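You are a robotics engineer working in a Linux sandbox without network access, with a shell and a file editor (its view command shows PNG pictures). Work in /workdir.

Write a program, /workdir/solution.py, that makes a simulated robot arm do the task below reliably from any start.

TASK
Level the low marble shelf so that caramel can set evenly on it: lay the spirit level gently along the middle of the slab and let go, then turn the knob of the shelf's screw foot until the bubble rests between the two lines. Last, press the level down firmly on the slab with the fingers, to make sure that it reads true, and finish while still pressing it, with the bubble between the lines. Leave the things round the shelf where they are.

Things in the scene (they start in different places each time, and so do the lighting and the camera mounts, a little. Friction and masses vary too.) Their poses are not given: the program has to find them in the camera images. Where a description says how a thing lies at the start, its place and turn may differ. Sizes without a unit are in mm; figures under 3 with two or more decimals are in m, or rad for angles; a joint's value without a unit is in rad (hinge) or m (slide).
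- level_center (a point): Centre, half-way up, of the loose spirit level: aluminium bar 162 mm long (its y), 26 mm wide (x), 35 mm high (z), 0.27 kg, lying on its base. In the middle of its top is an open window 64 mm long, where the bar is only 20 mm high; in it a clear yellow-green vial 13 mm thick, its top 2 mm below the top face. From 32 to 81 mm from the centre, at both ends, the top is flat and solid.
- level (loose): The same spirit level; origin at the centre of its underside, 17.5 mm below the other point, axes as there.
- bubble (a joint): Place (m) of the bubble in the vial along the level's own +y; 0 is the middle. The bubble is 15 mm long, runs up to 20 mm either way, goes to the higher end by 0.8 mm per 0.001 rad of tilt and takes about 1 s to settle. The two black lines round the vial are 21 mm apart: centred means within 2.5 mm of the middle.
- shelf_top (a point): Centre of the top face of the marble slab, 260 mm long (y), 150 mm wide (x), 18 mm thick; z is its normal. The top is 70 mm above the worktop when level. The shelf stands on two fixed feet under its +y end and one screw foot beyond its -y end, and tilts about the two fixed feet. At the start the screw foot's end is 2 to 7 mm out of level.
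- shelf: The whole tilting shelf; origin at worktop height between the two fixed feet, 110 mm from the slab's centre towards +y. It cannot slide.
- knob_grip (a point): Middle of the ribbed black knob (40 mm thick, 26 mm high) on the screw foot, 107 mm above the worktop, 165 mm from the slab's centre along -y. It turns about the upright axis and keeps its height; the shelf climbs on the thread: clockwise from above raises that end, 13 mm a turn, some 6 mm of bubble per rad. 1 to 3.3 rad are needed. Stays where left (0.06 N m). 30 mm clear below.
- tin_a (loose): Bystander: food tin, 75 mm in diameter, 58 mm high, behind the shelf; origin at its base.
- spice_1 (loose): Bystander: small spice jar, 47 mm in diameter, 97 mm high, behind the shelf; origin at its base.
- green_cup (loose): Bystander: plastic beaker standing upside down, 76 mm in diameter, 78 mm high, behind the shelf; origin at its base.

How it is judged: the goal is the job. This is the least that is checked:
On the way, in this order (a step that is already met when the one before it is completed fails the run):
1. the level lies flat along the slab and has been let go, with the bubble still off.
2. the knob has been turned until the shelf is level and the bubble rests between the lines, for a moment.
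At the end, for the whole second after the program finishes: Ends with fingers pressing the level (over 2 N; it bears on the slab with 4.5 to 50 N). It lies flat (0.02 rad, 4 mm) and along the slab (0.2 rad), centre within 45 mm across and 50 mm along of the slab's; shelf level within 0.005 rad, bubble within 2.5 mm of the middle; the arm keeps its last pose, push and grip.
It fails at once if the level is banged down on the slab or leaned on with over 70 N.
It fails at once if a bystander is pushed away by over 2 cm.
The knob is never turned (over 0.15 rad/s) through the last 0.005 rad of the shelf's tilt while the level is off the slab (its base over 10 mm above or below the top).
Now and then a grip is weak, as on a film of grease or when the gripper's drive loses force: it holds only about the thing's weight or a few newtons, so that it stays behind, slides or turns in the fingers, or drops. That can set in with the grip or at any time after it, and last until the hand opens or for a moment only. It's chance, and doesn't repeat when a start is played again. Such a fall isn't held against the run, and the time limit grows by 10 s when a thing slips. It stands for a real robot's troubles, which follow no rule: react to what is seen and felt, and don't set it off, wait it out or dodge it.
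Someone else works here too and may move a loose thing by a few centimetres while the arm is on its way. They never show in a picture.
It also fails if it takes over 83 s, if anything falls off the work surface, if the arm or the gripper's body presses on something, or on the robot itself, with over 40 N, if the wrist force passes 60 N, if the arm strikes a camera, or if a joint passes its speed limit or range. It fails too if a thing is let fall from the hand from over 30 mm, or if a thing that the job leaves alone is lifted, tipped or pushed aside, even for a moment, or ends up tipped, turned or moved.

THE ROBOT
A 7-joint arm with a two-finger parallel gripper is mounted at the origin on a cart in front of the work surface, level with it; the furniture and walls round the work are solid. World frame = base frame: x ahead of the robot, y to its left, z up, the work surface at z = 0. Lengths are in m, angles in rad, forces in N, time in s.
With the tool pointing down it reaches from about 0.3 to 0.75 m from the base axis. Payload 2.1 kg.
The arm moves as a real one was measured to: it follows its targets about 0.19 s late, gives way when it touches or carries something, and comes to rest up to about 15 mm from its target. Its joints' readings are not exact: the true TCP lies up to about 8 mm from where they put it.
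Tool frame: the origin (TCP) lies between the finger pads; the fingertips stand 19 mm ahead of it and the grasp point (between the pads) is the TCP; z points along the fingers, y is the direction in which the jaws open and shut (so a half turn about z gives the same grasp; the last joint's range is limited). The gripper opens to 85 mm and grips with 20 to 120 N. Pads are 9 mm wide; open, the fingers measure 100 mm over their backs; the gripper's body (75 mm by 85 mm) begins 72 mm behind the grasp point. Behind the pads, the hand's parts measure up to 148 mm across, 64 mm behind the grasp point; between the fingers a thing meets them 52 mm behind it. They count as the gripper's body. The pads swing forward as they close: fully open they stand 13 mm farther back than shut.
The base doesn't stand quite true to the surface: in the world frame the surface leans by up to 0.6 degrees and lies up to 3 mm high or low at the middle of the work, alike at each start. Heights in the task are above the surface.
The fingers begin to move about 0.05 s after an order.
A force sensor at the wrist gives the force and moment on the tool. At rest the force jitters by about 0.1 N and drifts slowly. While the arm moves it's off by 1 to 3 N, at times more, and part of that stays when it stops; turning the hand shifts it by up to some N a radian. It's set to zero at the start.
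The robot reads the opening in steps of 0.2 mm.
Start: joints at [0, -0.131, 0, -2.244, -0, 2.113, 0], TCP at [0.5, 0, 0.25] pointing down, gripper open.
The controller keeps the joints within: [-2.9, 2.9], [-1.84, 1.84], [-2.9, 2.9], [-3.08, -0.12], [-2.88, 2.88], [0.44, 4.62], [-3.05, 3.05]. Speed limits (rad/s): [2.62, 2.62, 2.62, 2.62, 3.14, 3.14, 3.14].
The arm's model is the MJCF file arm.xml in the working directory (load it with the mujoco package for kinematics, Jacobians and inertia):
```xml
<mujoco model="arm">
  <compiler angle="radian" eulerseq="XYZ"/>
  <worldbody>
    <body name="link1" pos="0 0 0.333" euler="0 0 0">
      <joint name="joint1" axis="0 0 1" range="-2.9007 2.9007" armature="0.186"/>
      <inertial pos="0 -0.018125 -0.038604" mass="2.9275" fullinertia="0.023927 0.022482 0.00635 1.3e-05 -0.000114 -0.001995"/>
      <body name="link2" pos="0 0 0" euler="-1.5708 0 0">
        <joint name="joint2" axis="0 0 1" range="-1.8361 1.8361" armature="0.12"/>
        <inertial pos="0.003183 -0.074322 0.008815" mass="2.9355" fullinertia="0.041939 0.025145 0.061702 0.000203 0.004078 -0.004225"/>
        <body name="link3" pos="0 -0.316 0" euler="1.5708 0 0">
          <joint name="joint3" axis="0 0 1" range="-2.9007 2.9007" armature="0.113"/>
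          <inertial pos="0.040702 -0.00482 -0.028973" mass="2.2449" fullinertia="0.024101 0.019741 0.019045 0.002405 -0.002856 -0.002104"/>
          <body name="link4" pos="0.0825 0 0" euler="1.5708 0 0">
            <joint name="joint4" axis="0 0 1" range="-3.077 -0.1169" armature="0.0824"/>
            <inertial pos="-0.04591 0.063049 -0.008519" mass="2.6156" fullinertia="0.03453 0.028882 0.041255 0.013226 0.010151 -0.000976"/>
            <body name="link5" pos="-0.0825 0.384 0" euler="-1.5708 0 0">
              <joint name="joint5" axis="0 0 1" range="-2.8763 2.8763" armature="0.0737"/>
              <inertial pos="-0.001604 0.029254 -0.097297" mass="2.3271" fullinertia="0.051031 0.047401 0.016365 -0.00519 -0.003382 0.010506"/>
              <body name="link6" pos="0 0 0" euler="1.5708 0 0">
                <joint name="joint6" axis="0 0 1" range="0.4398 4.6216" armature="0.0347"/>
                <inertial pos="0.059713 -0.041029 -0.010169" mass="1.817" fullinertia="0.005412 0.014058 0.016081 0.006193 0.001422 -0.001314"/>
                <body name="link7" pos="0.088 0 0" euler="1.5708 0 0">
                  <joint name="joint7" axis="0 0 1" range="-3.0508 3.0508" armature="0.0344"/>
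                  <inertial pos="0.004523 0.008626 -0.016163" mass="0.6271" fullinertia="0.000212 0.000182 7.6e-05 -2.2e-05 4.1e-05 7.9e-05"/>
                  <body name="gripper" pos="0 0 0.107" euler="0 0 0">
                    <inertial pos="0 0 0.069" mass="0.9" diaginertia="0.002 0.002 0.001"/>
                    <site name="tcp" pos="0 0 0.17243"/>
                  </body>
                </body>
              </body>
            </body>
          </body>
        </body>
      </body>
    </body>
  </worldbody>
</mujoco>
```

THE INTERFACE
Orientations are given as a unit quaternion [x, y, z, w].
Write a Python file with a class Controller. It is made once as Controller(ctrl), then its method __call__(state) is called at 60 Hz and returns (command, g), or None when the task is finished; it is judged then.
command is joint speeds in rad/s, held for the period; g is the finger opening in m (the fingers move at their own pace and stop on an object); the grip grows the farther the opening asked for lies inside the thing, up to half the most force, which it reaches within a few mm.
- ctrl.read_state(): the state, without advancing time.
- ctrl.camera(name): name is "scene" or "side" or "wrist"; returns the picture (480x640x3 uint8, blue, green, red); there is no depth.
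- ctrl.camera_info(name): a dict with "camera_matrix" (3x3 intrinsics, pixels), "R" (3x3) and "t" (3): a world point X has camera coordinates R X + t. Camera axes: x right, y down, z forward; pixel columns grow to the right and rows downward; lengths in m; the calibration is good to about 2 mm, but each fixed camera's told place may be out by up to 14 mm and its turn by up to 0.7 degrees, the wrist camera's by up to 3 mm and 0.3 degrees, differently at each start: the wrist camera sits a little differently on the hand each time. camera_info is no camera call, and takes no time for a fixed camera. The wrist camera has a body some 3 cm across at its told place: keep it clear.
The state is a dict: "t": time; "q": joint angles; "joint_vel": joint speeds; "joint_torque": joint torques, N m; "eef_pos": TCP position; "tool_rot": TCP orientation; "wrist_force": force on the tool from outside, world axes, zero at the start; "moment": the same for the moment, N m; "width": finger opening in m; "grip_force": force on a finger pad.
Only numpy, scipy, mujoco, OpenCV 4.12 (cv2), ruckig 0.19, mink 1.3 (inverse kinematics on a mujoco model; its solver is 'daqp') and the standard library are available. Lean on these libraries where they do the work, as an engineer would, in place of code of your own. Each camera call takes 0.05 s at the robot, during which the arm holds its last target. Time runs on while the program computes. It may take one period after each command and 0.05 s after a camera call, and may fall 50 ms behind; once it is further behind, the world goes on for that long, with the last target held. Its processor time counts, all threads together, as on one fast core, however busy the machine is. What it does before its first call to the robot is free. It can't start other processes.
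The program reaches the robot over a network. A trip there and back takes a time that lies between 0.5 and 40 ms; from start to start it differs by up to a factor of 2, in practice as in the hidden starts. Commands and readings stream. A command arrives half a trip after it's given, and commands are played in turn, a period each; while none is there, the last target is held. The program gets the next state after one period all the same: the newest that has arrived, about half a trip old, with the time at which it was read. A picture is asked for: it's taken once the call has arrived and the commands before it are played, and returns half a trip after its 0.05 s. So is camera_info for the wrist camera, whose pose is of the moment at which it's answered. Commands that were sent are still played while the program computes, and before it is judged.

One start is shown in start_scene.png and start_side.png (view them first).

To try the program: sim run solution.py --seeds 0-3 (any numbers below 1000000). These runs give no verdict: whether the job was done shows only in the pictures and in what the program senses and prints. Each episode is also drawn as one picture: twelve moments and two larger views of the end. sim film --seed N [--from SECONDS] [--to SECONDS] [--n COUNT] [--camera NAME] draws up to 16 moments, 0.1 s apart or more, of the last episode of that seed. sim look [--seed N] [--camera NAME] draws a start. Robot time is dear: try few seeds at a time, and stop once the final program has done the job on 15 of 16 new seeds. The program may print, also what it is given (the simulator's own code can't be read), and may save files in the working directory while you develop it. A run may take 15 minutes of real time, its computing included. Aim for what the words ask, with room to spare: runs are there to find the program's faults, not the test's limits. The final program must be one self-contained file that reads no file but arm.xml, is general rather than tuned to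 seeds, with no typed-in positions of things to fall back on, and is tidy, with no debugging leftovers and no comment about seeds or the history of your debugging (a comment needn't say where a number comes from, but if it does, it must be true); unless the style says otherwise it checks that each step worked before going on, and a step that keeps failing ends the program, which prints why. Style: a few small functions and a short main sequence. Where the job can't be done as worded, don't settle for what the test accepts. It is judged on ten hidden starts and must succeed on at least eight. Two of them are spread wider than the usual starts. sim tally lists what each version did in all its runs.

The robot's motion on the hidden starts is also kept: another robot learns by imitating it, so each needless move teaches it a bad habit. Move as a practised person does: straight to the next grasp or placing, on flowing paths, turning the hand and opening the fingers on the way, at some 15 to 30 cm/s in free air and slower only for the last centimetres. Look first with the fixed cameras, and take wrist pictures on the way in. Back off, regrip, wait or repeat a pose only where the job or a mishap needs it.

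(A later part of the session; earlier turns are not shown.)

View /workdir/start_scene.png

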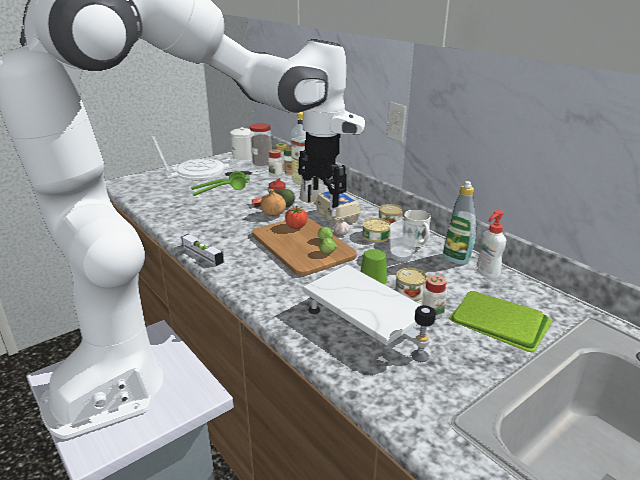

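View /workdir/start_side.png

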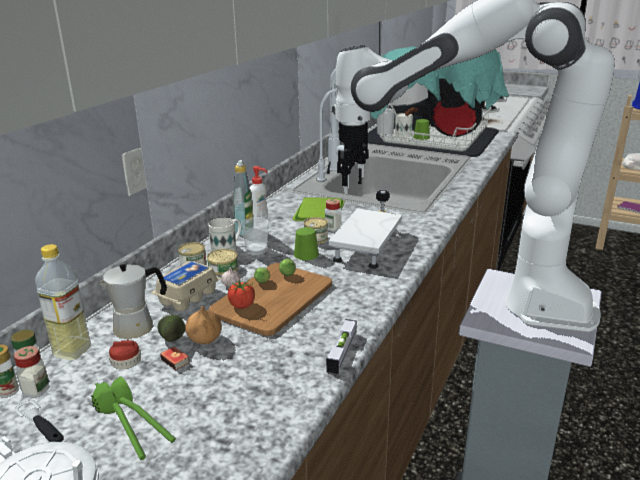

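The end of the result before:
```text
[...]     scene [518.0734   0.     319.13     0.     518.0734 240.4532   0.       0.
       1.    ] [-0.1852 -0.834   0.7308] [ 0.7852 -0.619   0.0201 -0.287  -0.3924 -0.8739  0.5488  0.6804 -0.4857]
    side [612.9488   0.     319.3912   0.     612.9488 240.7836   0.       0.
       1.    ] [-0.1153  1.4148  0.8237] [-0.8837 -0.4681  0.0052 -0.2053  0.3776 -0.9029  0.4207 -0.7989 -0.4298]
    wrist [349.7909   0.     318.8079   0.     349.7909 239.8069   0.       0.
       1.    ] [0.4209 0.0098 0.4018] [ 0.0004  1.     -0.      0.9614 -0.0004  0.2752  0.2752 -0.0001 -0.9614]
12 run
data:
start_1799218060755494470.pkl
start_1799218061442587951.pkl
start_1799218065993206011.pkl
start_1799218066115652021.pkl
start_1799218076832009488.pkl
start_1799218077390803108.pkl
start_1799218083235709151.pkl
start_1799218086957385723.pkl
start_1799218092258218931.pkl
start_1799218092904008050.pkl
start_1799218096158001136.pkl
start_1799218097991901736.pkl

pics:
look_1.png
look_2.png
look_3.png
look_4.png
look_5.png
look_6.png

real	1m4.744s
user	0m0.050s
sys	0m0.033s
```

```bash
cd /workdir; cat > dev/m1.py <<'E'
import numpy as np, pickle, glob, cv2
D=[pickle.load(open(f,'rb')) for f in sorted(glob.glob('data/start*'))]
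def grid(ims,n): return np.vstack([np.hstack(ims[i:i+n]) for i in range(0,len(ims),n)])
cv2.imwrite('pics/w.png',grid([d['wrist'][0] for d in D],3))
cv2.imwrite('pics/sc.png',grid([cv2.resize(d['scene'][0][190:390,150:480],None,fx=2,fy=2,interpolation=cv2.INTER_CUBIC) for d in D],3))
cv2.imwrite('pics/si.png',grid([cv2.resize(d['side'][0][170:400,260:460],None,fx=2.5,fy=2.5,interpolation=cv2.INTER_CUBIC) for d in D],4))
E
python dev/m1.py
```

View /workdir/pics/w.png

View /workdir/pics/sc.png

View /workdir/pics/si.png

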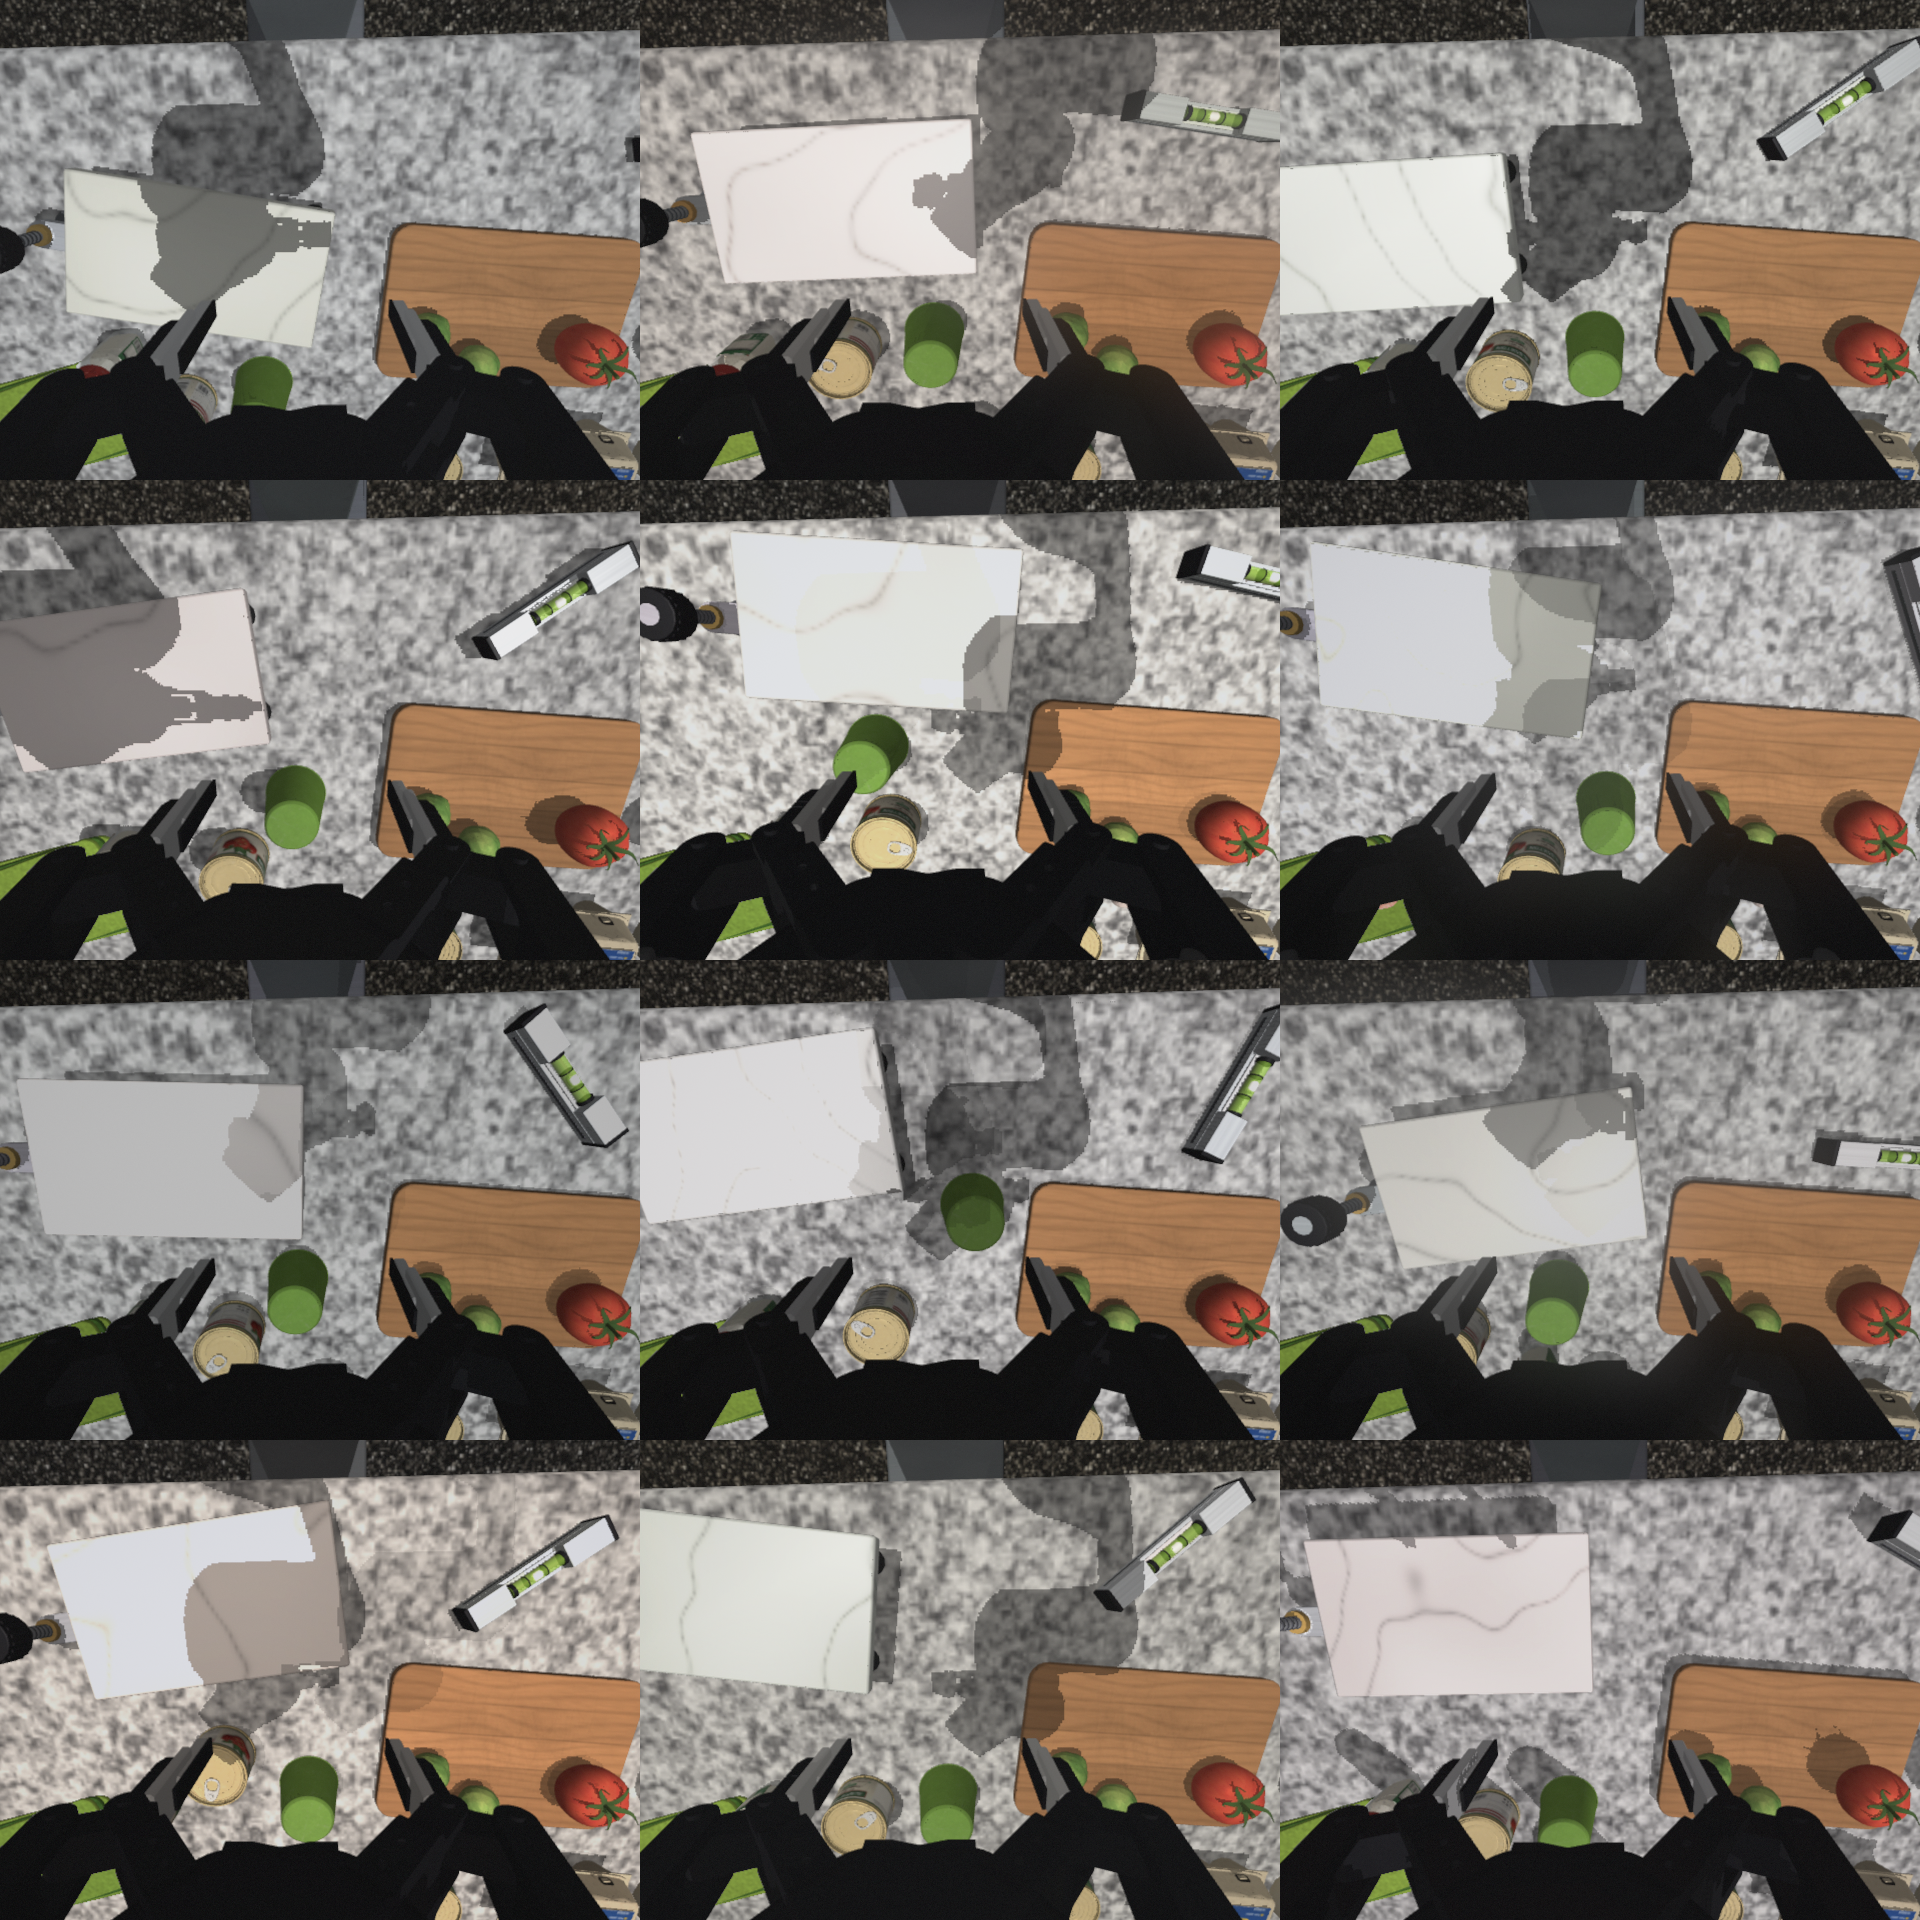

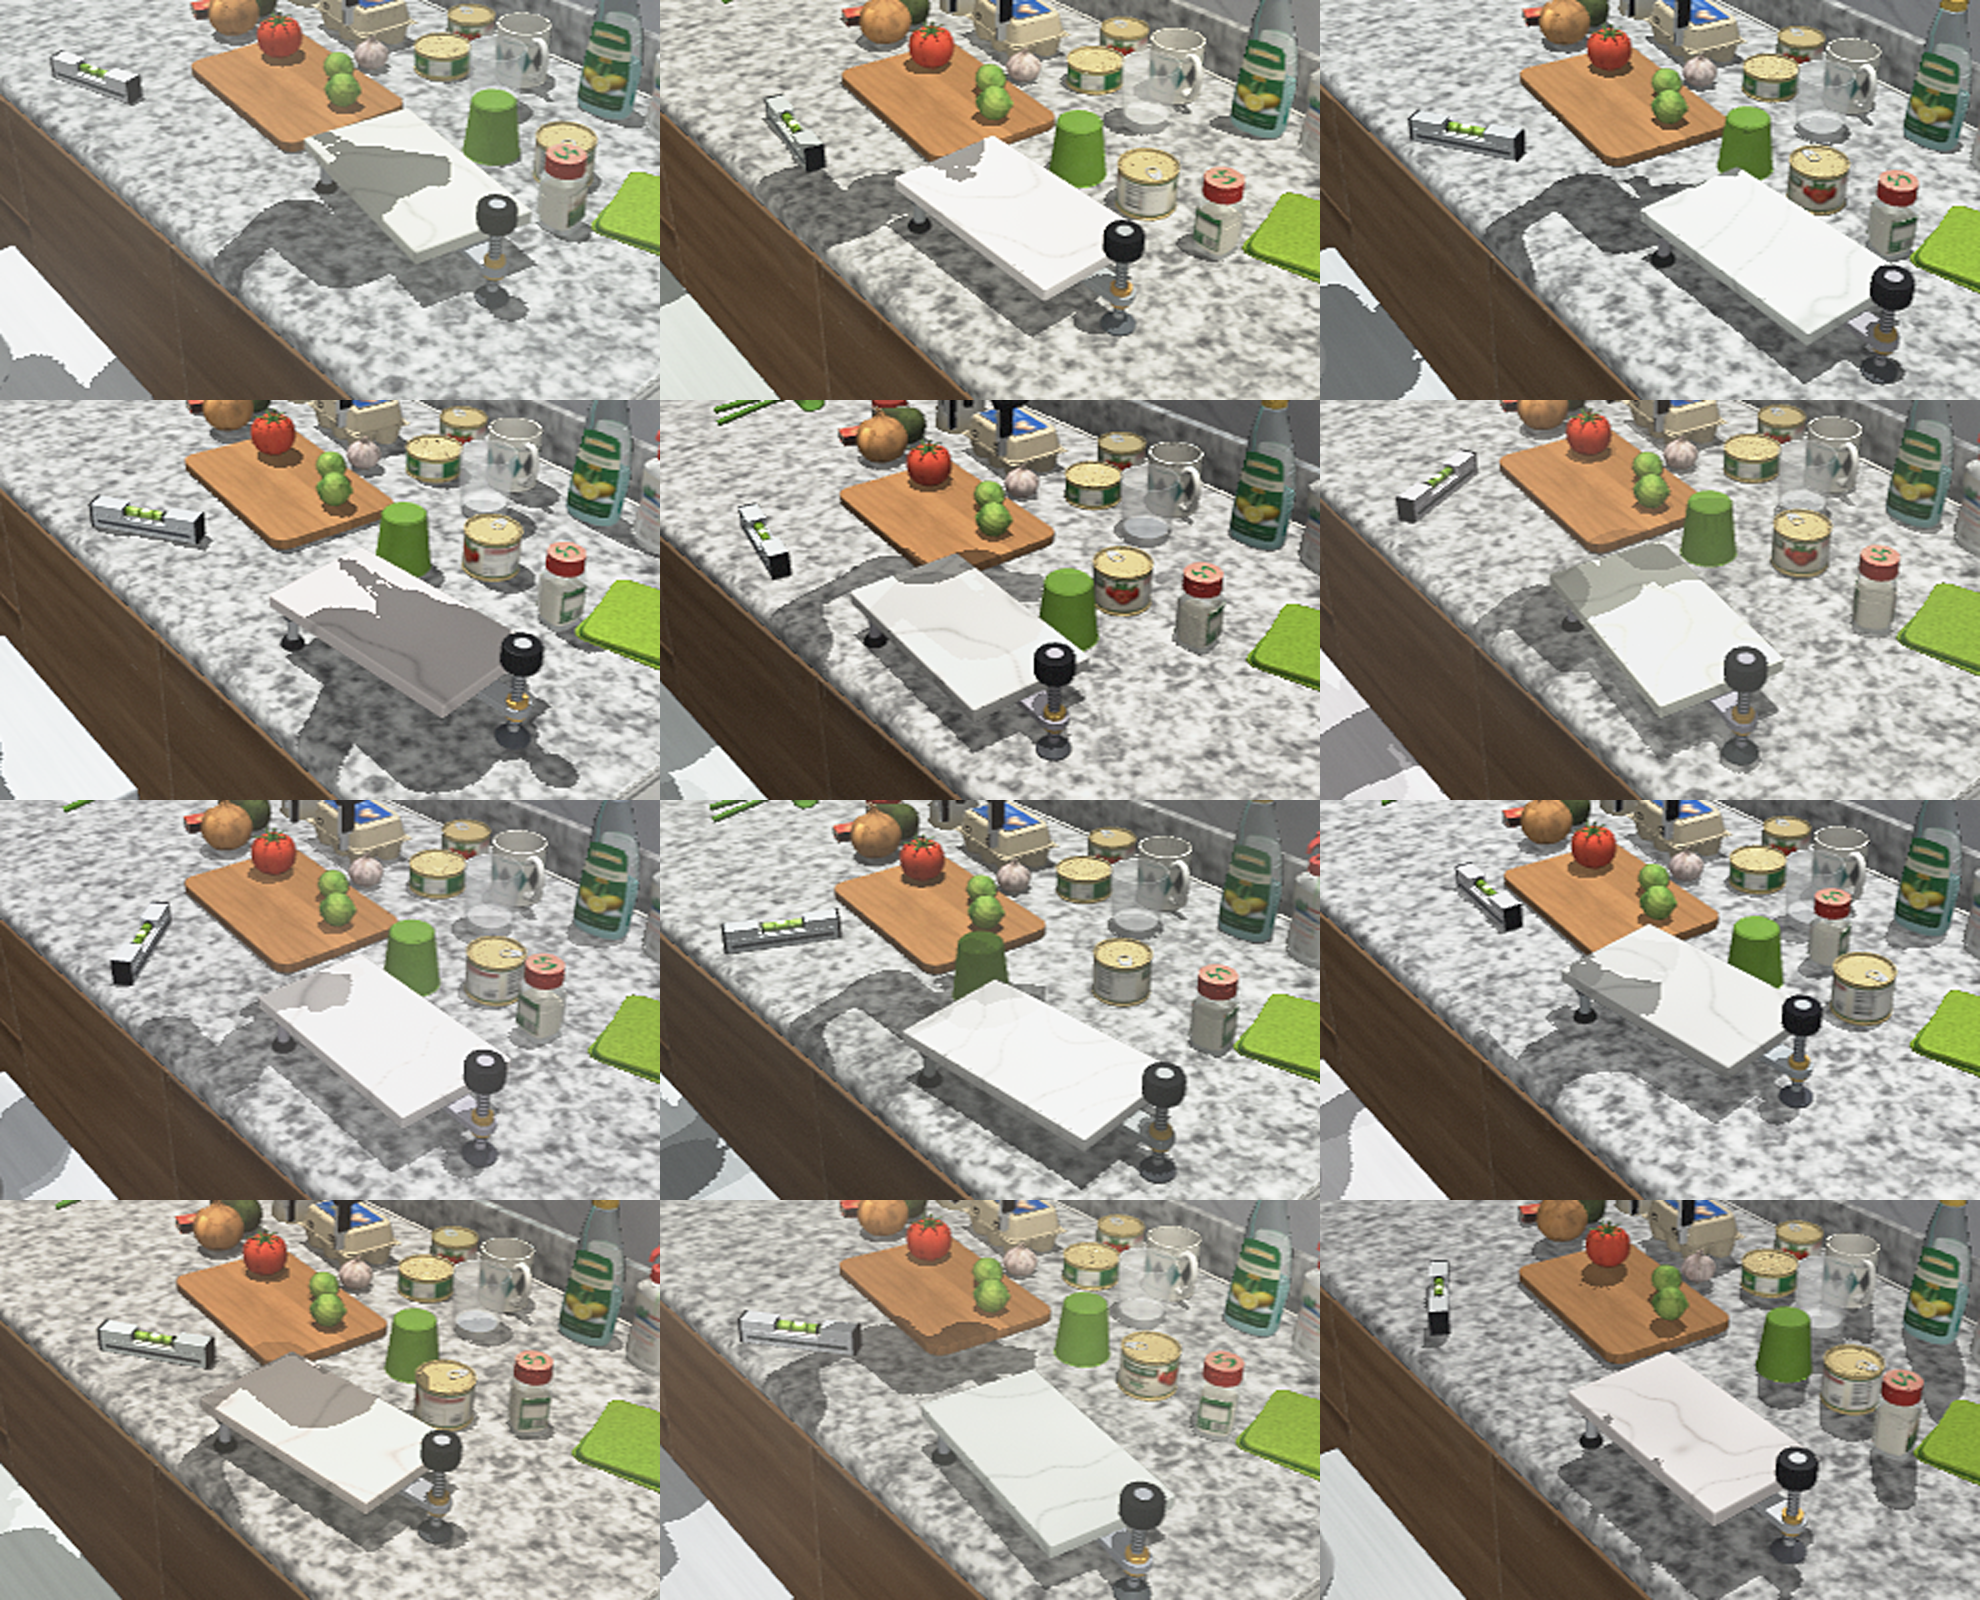

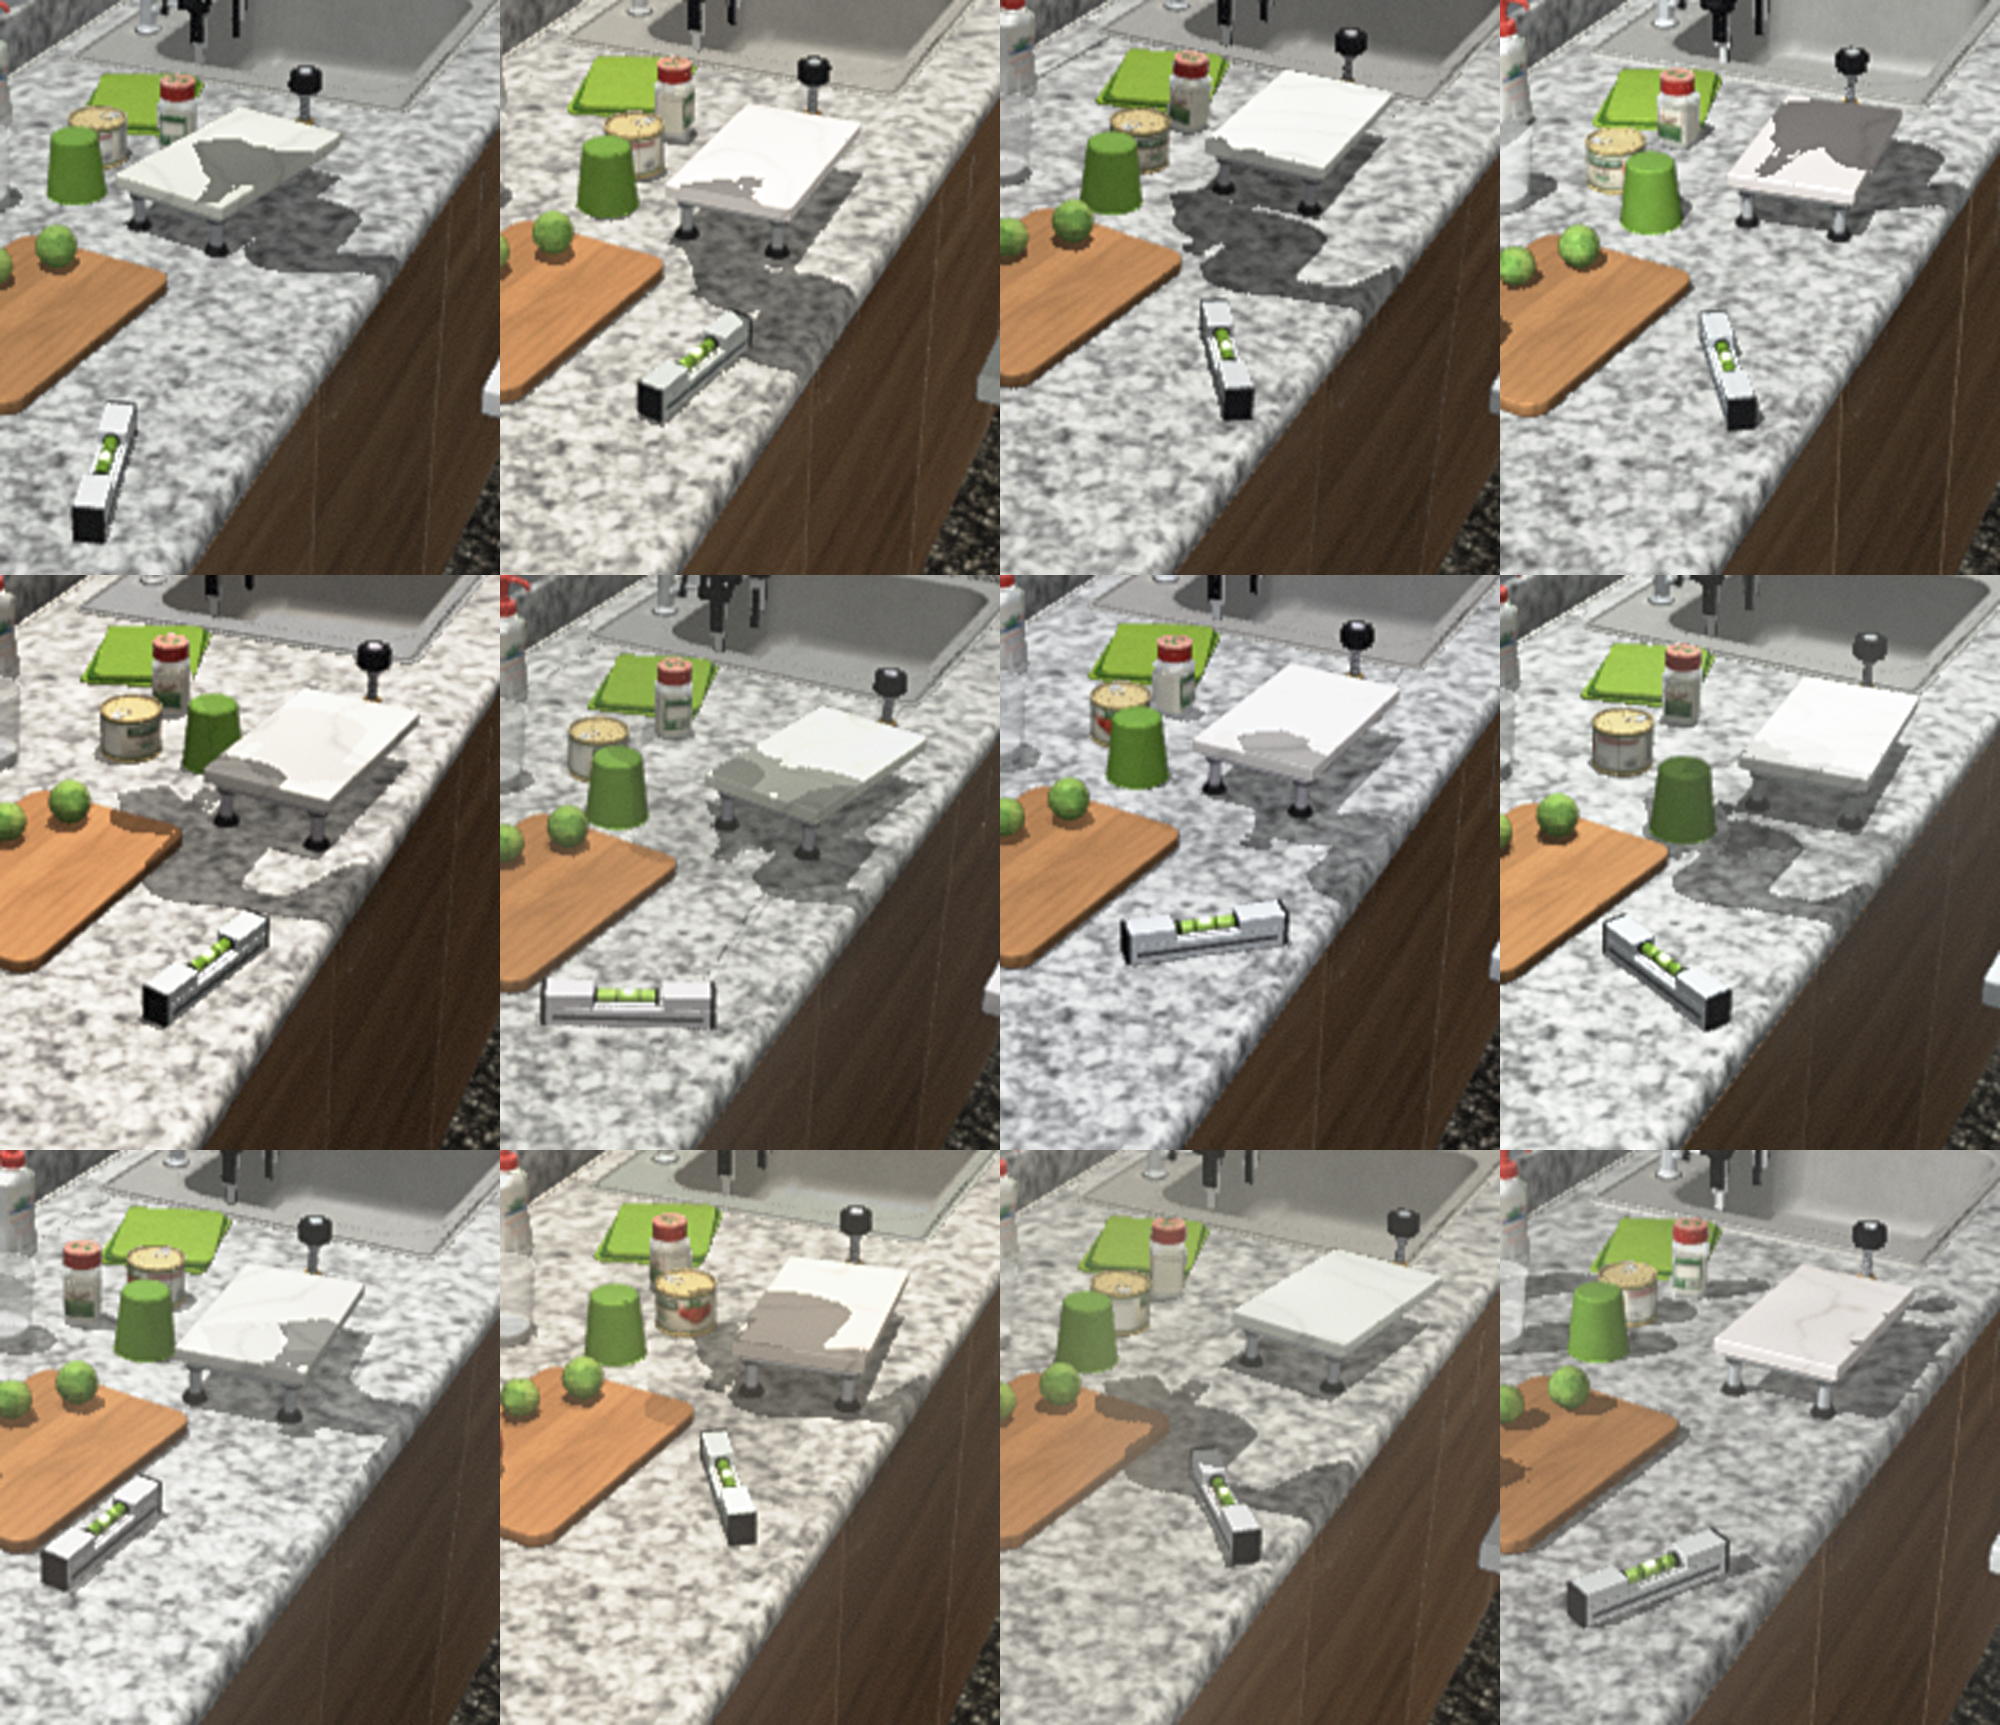

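```bash
cd /workdir; cat > dev/m2.py <<'E'
import numpy as np, pickle, glob, cv2
D=[pickle.load(open(f,'rb')) for f in sorted(glob.glob('data/start*'))]
def grid(ims,n): return np.vstack([np.hstack(ims[i:i+n]) for i in range(0,len(ims),n)])
cv2.imwrite('pics/w.png',grid([cv2.resize(D[i]['wrist'][0][30:200,440:640],None,fx=4,fy=4,interpolation=cv2.INTER_CUBIC) for i in (1,3,6,9)],2))
for i,(u,v) in ((1,(555,114)),(1,(574,117)),(6,(563,103)),(6,(573,120)),(9,(520,144)),(9,(537,134))):
    im=D[i]['wrist'][0]; print(im[v,u], cv2.cvtColor(im,cv2.COLOR_BGR2HSV)[v,u])
for d in D:
  im=d['wrist'][0]; print(cv2.cvtColor(im,cv2.COLOR_BGR2HSV)[460,320], np.percentile(im[...,1],[5,50,95]), np.percentile(d['scene'][0][...,1],[0.1,1,50,95]), np.percentile(d['side'][0][...,1],[0.1,1,50,95]))
E
python dev/m2.py; python -c "
import mink,ruckig,mujoco;print(mujoco.__version__); print([x for x in dir(mink) if x[0]!='_']); help(mink.solve_ik)"
```

View /workdir/pics/w.png

```text
[ 90 167 141] [ 40 118 167]
[217 228 230] [ 25  14 230]
[ 89 165 143] [ 39 117 165]
[182 182 182] [  0   0 182]
[ 84 180 152] [ 39 136 180]
[223 217 216] [116   8 223]
[128  54  19] [ 19. 117. 211.] [ 43.  53. 148. 231.] [  5.  21. 125. 219.]
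[140  45  17] [ 18. 121. 227.] [ 19.  34. 147. 231.] [  6.  22. 132. 226.]
[60 12 21] [ 18. 123. 231.] [ 19.  34. 133. 233.] [  3.  20. 117. 222.]
[90 16 16] [ 16. 120. 204.] [ 20.  33. 142. 233.] [  5.  23. 134. 236.]
[135  32  16] [ 15. 140. 226.] [ 12.  28. 109. 234.] [  1.  16. 100. 237.]
[100  43  18] [ 19. 135. 209.] [ 25.  41. 127. 232.] [ 18.  27. 109. 222.]
[110  48  16] [ 14. 117. 185.] [ 25.  40. 135. 231.] [  2.  18. 116. 223.]
[105  39  13] [ 15. 122. 216.] [ 34.  44. 115. 233.] [ 15.  31. 110. 237.]
[120  16  16] [ 18. 124. 203.] [ 15.  30. 120. 233.] [ 22.  33. 115. 236.]
[90 43 18] [ 15. 140. 218.] [ 30.  44. 131. 230.] [ 22.199  33.    124.    235.   ]
[150  22  23] [ 19. 120. 221.] [ 30.  53. 155. 231.] [ 21.  30. 143. 213.]
[135  27  19] [ 17. 123. 211.] [ 17.  29. 133. 208.] [  6.  26. 131. 230.]
3.10.0
['AxisAlignTask', 'CollisionAvoidanceLimit', 'ComTask', 'Configuration', 'ConfigurationLimit', 'Constraint', 'DampingTask', 'DofFreezingTask', 'EqualityConstraintTask', 'FRAME_TO_ENUM', 'FRAME_TO_JAC_FUNC', 'FRAME_TO_POS_ATTR', 'FRAME_TO_XMAT_ATTR', 'FrameTask', 'FreeJointVelocityLimit', 'IntegrationTimestepNotSet', 'InvalidConstraint', 'InvalidDamping', 'InvalidFrame', 'InvalidGain', 'InvalidKeyframe', 'InvalidMocapBody', 'InvalidTarget', 'KineticEnergyRegularizationTask', 'Limit', 'LimitDefinitionError', 'LookAtTask', 'MatrixLieGroup', 'MinkError', 'NoSolutionFound', 'NotWithinConfigurationLimits', 'Objective', 'PostureTask', 'RelativeFrameTask', 'SE3', 'SO3', 'SUPPORTED_FRAMES', 'TargetNotSet', 'Task', 'TaskDefinitionError', 'UnsupportedFrame', 'VelocityLimit', 'build_ik', 'configuration', 'constants', 'custom_configuration_vector', 'exceptions', 'get_body_geom_ids', 'get_body_joint_ids', 'get_freejoint_dims', 'get_subtree_body_ids', 'get_subtree_geom_ids', 'get_subtree_joint_ids', 'lie', 'limits', 'move_mocap_to_frame', 'solve_ik', 'tasks', 'utils']
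Help on function solve_ik in module mink.solve_ik:

solve_ik(
    configuration: mink.configuration.Configuration,
    tasks: Sequence[mink.tasks.task.BaseTask],
    dt: float,
    solver: str,
    damping: float = 1e-12,
    safety_break: bool = False,
    limits: Optional[Sequence[mink.limits.limit.Limit]] = None,
    constraints: Optional[Sequence[mink.tasks.task.Task]] = None,
    **kwargs
) -> numpy.ndarray
    Solve the differential inverse kinematics problem.

    Computes a velocity tangent to the current robot configuration. The computed
    velocity satisfies at (weighted) best the set of provided kinematic tasks.

    Args:
        configuration: Robot configuration.
        tasks: List of kinematic tasks.
        dt: Integration timestep in [s].
        solver: Backend quadratic programming (QP) solver.
        damping: Levenberg-Marquardt damping applied to all tasks. Higher values
            improve numerical stability but slow down task convergence. This
            value applies to all dofs, including floating-base coordinates.
        safety_break: If True, stop execution and raise an exception if
            the current configuration is outside limits. If False, print a
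            warning and continue execution.
        limits: List of limits to enforce. Set to empty list to disable. If None,
            defaults to a configuration limit.
        constraints: List of tasks to enforce as equality constraints. These tasks
            will be satisfied exactly rather than in a least-squares sense.
        kwargs: Keyword arguments to forward to the backend QP solver.

    Raises:
        NotWithinConfigurationLimits: If the current configuration is outside
            the joint limits and `safety_break` is True.
        NoSolutionFound: If the QP solver fails to find a solution.

    Returns:
        Velocity :math:`v` in tangent space.
```

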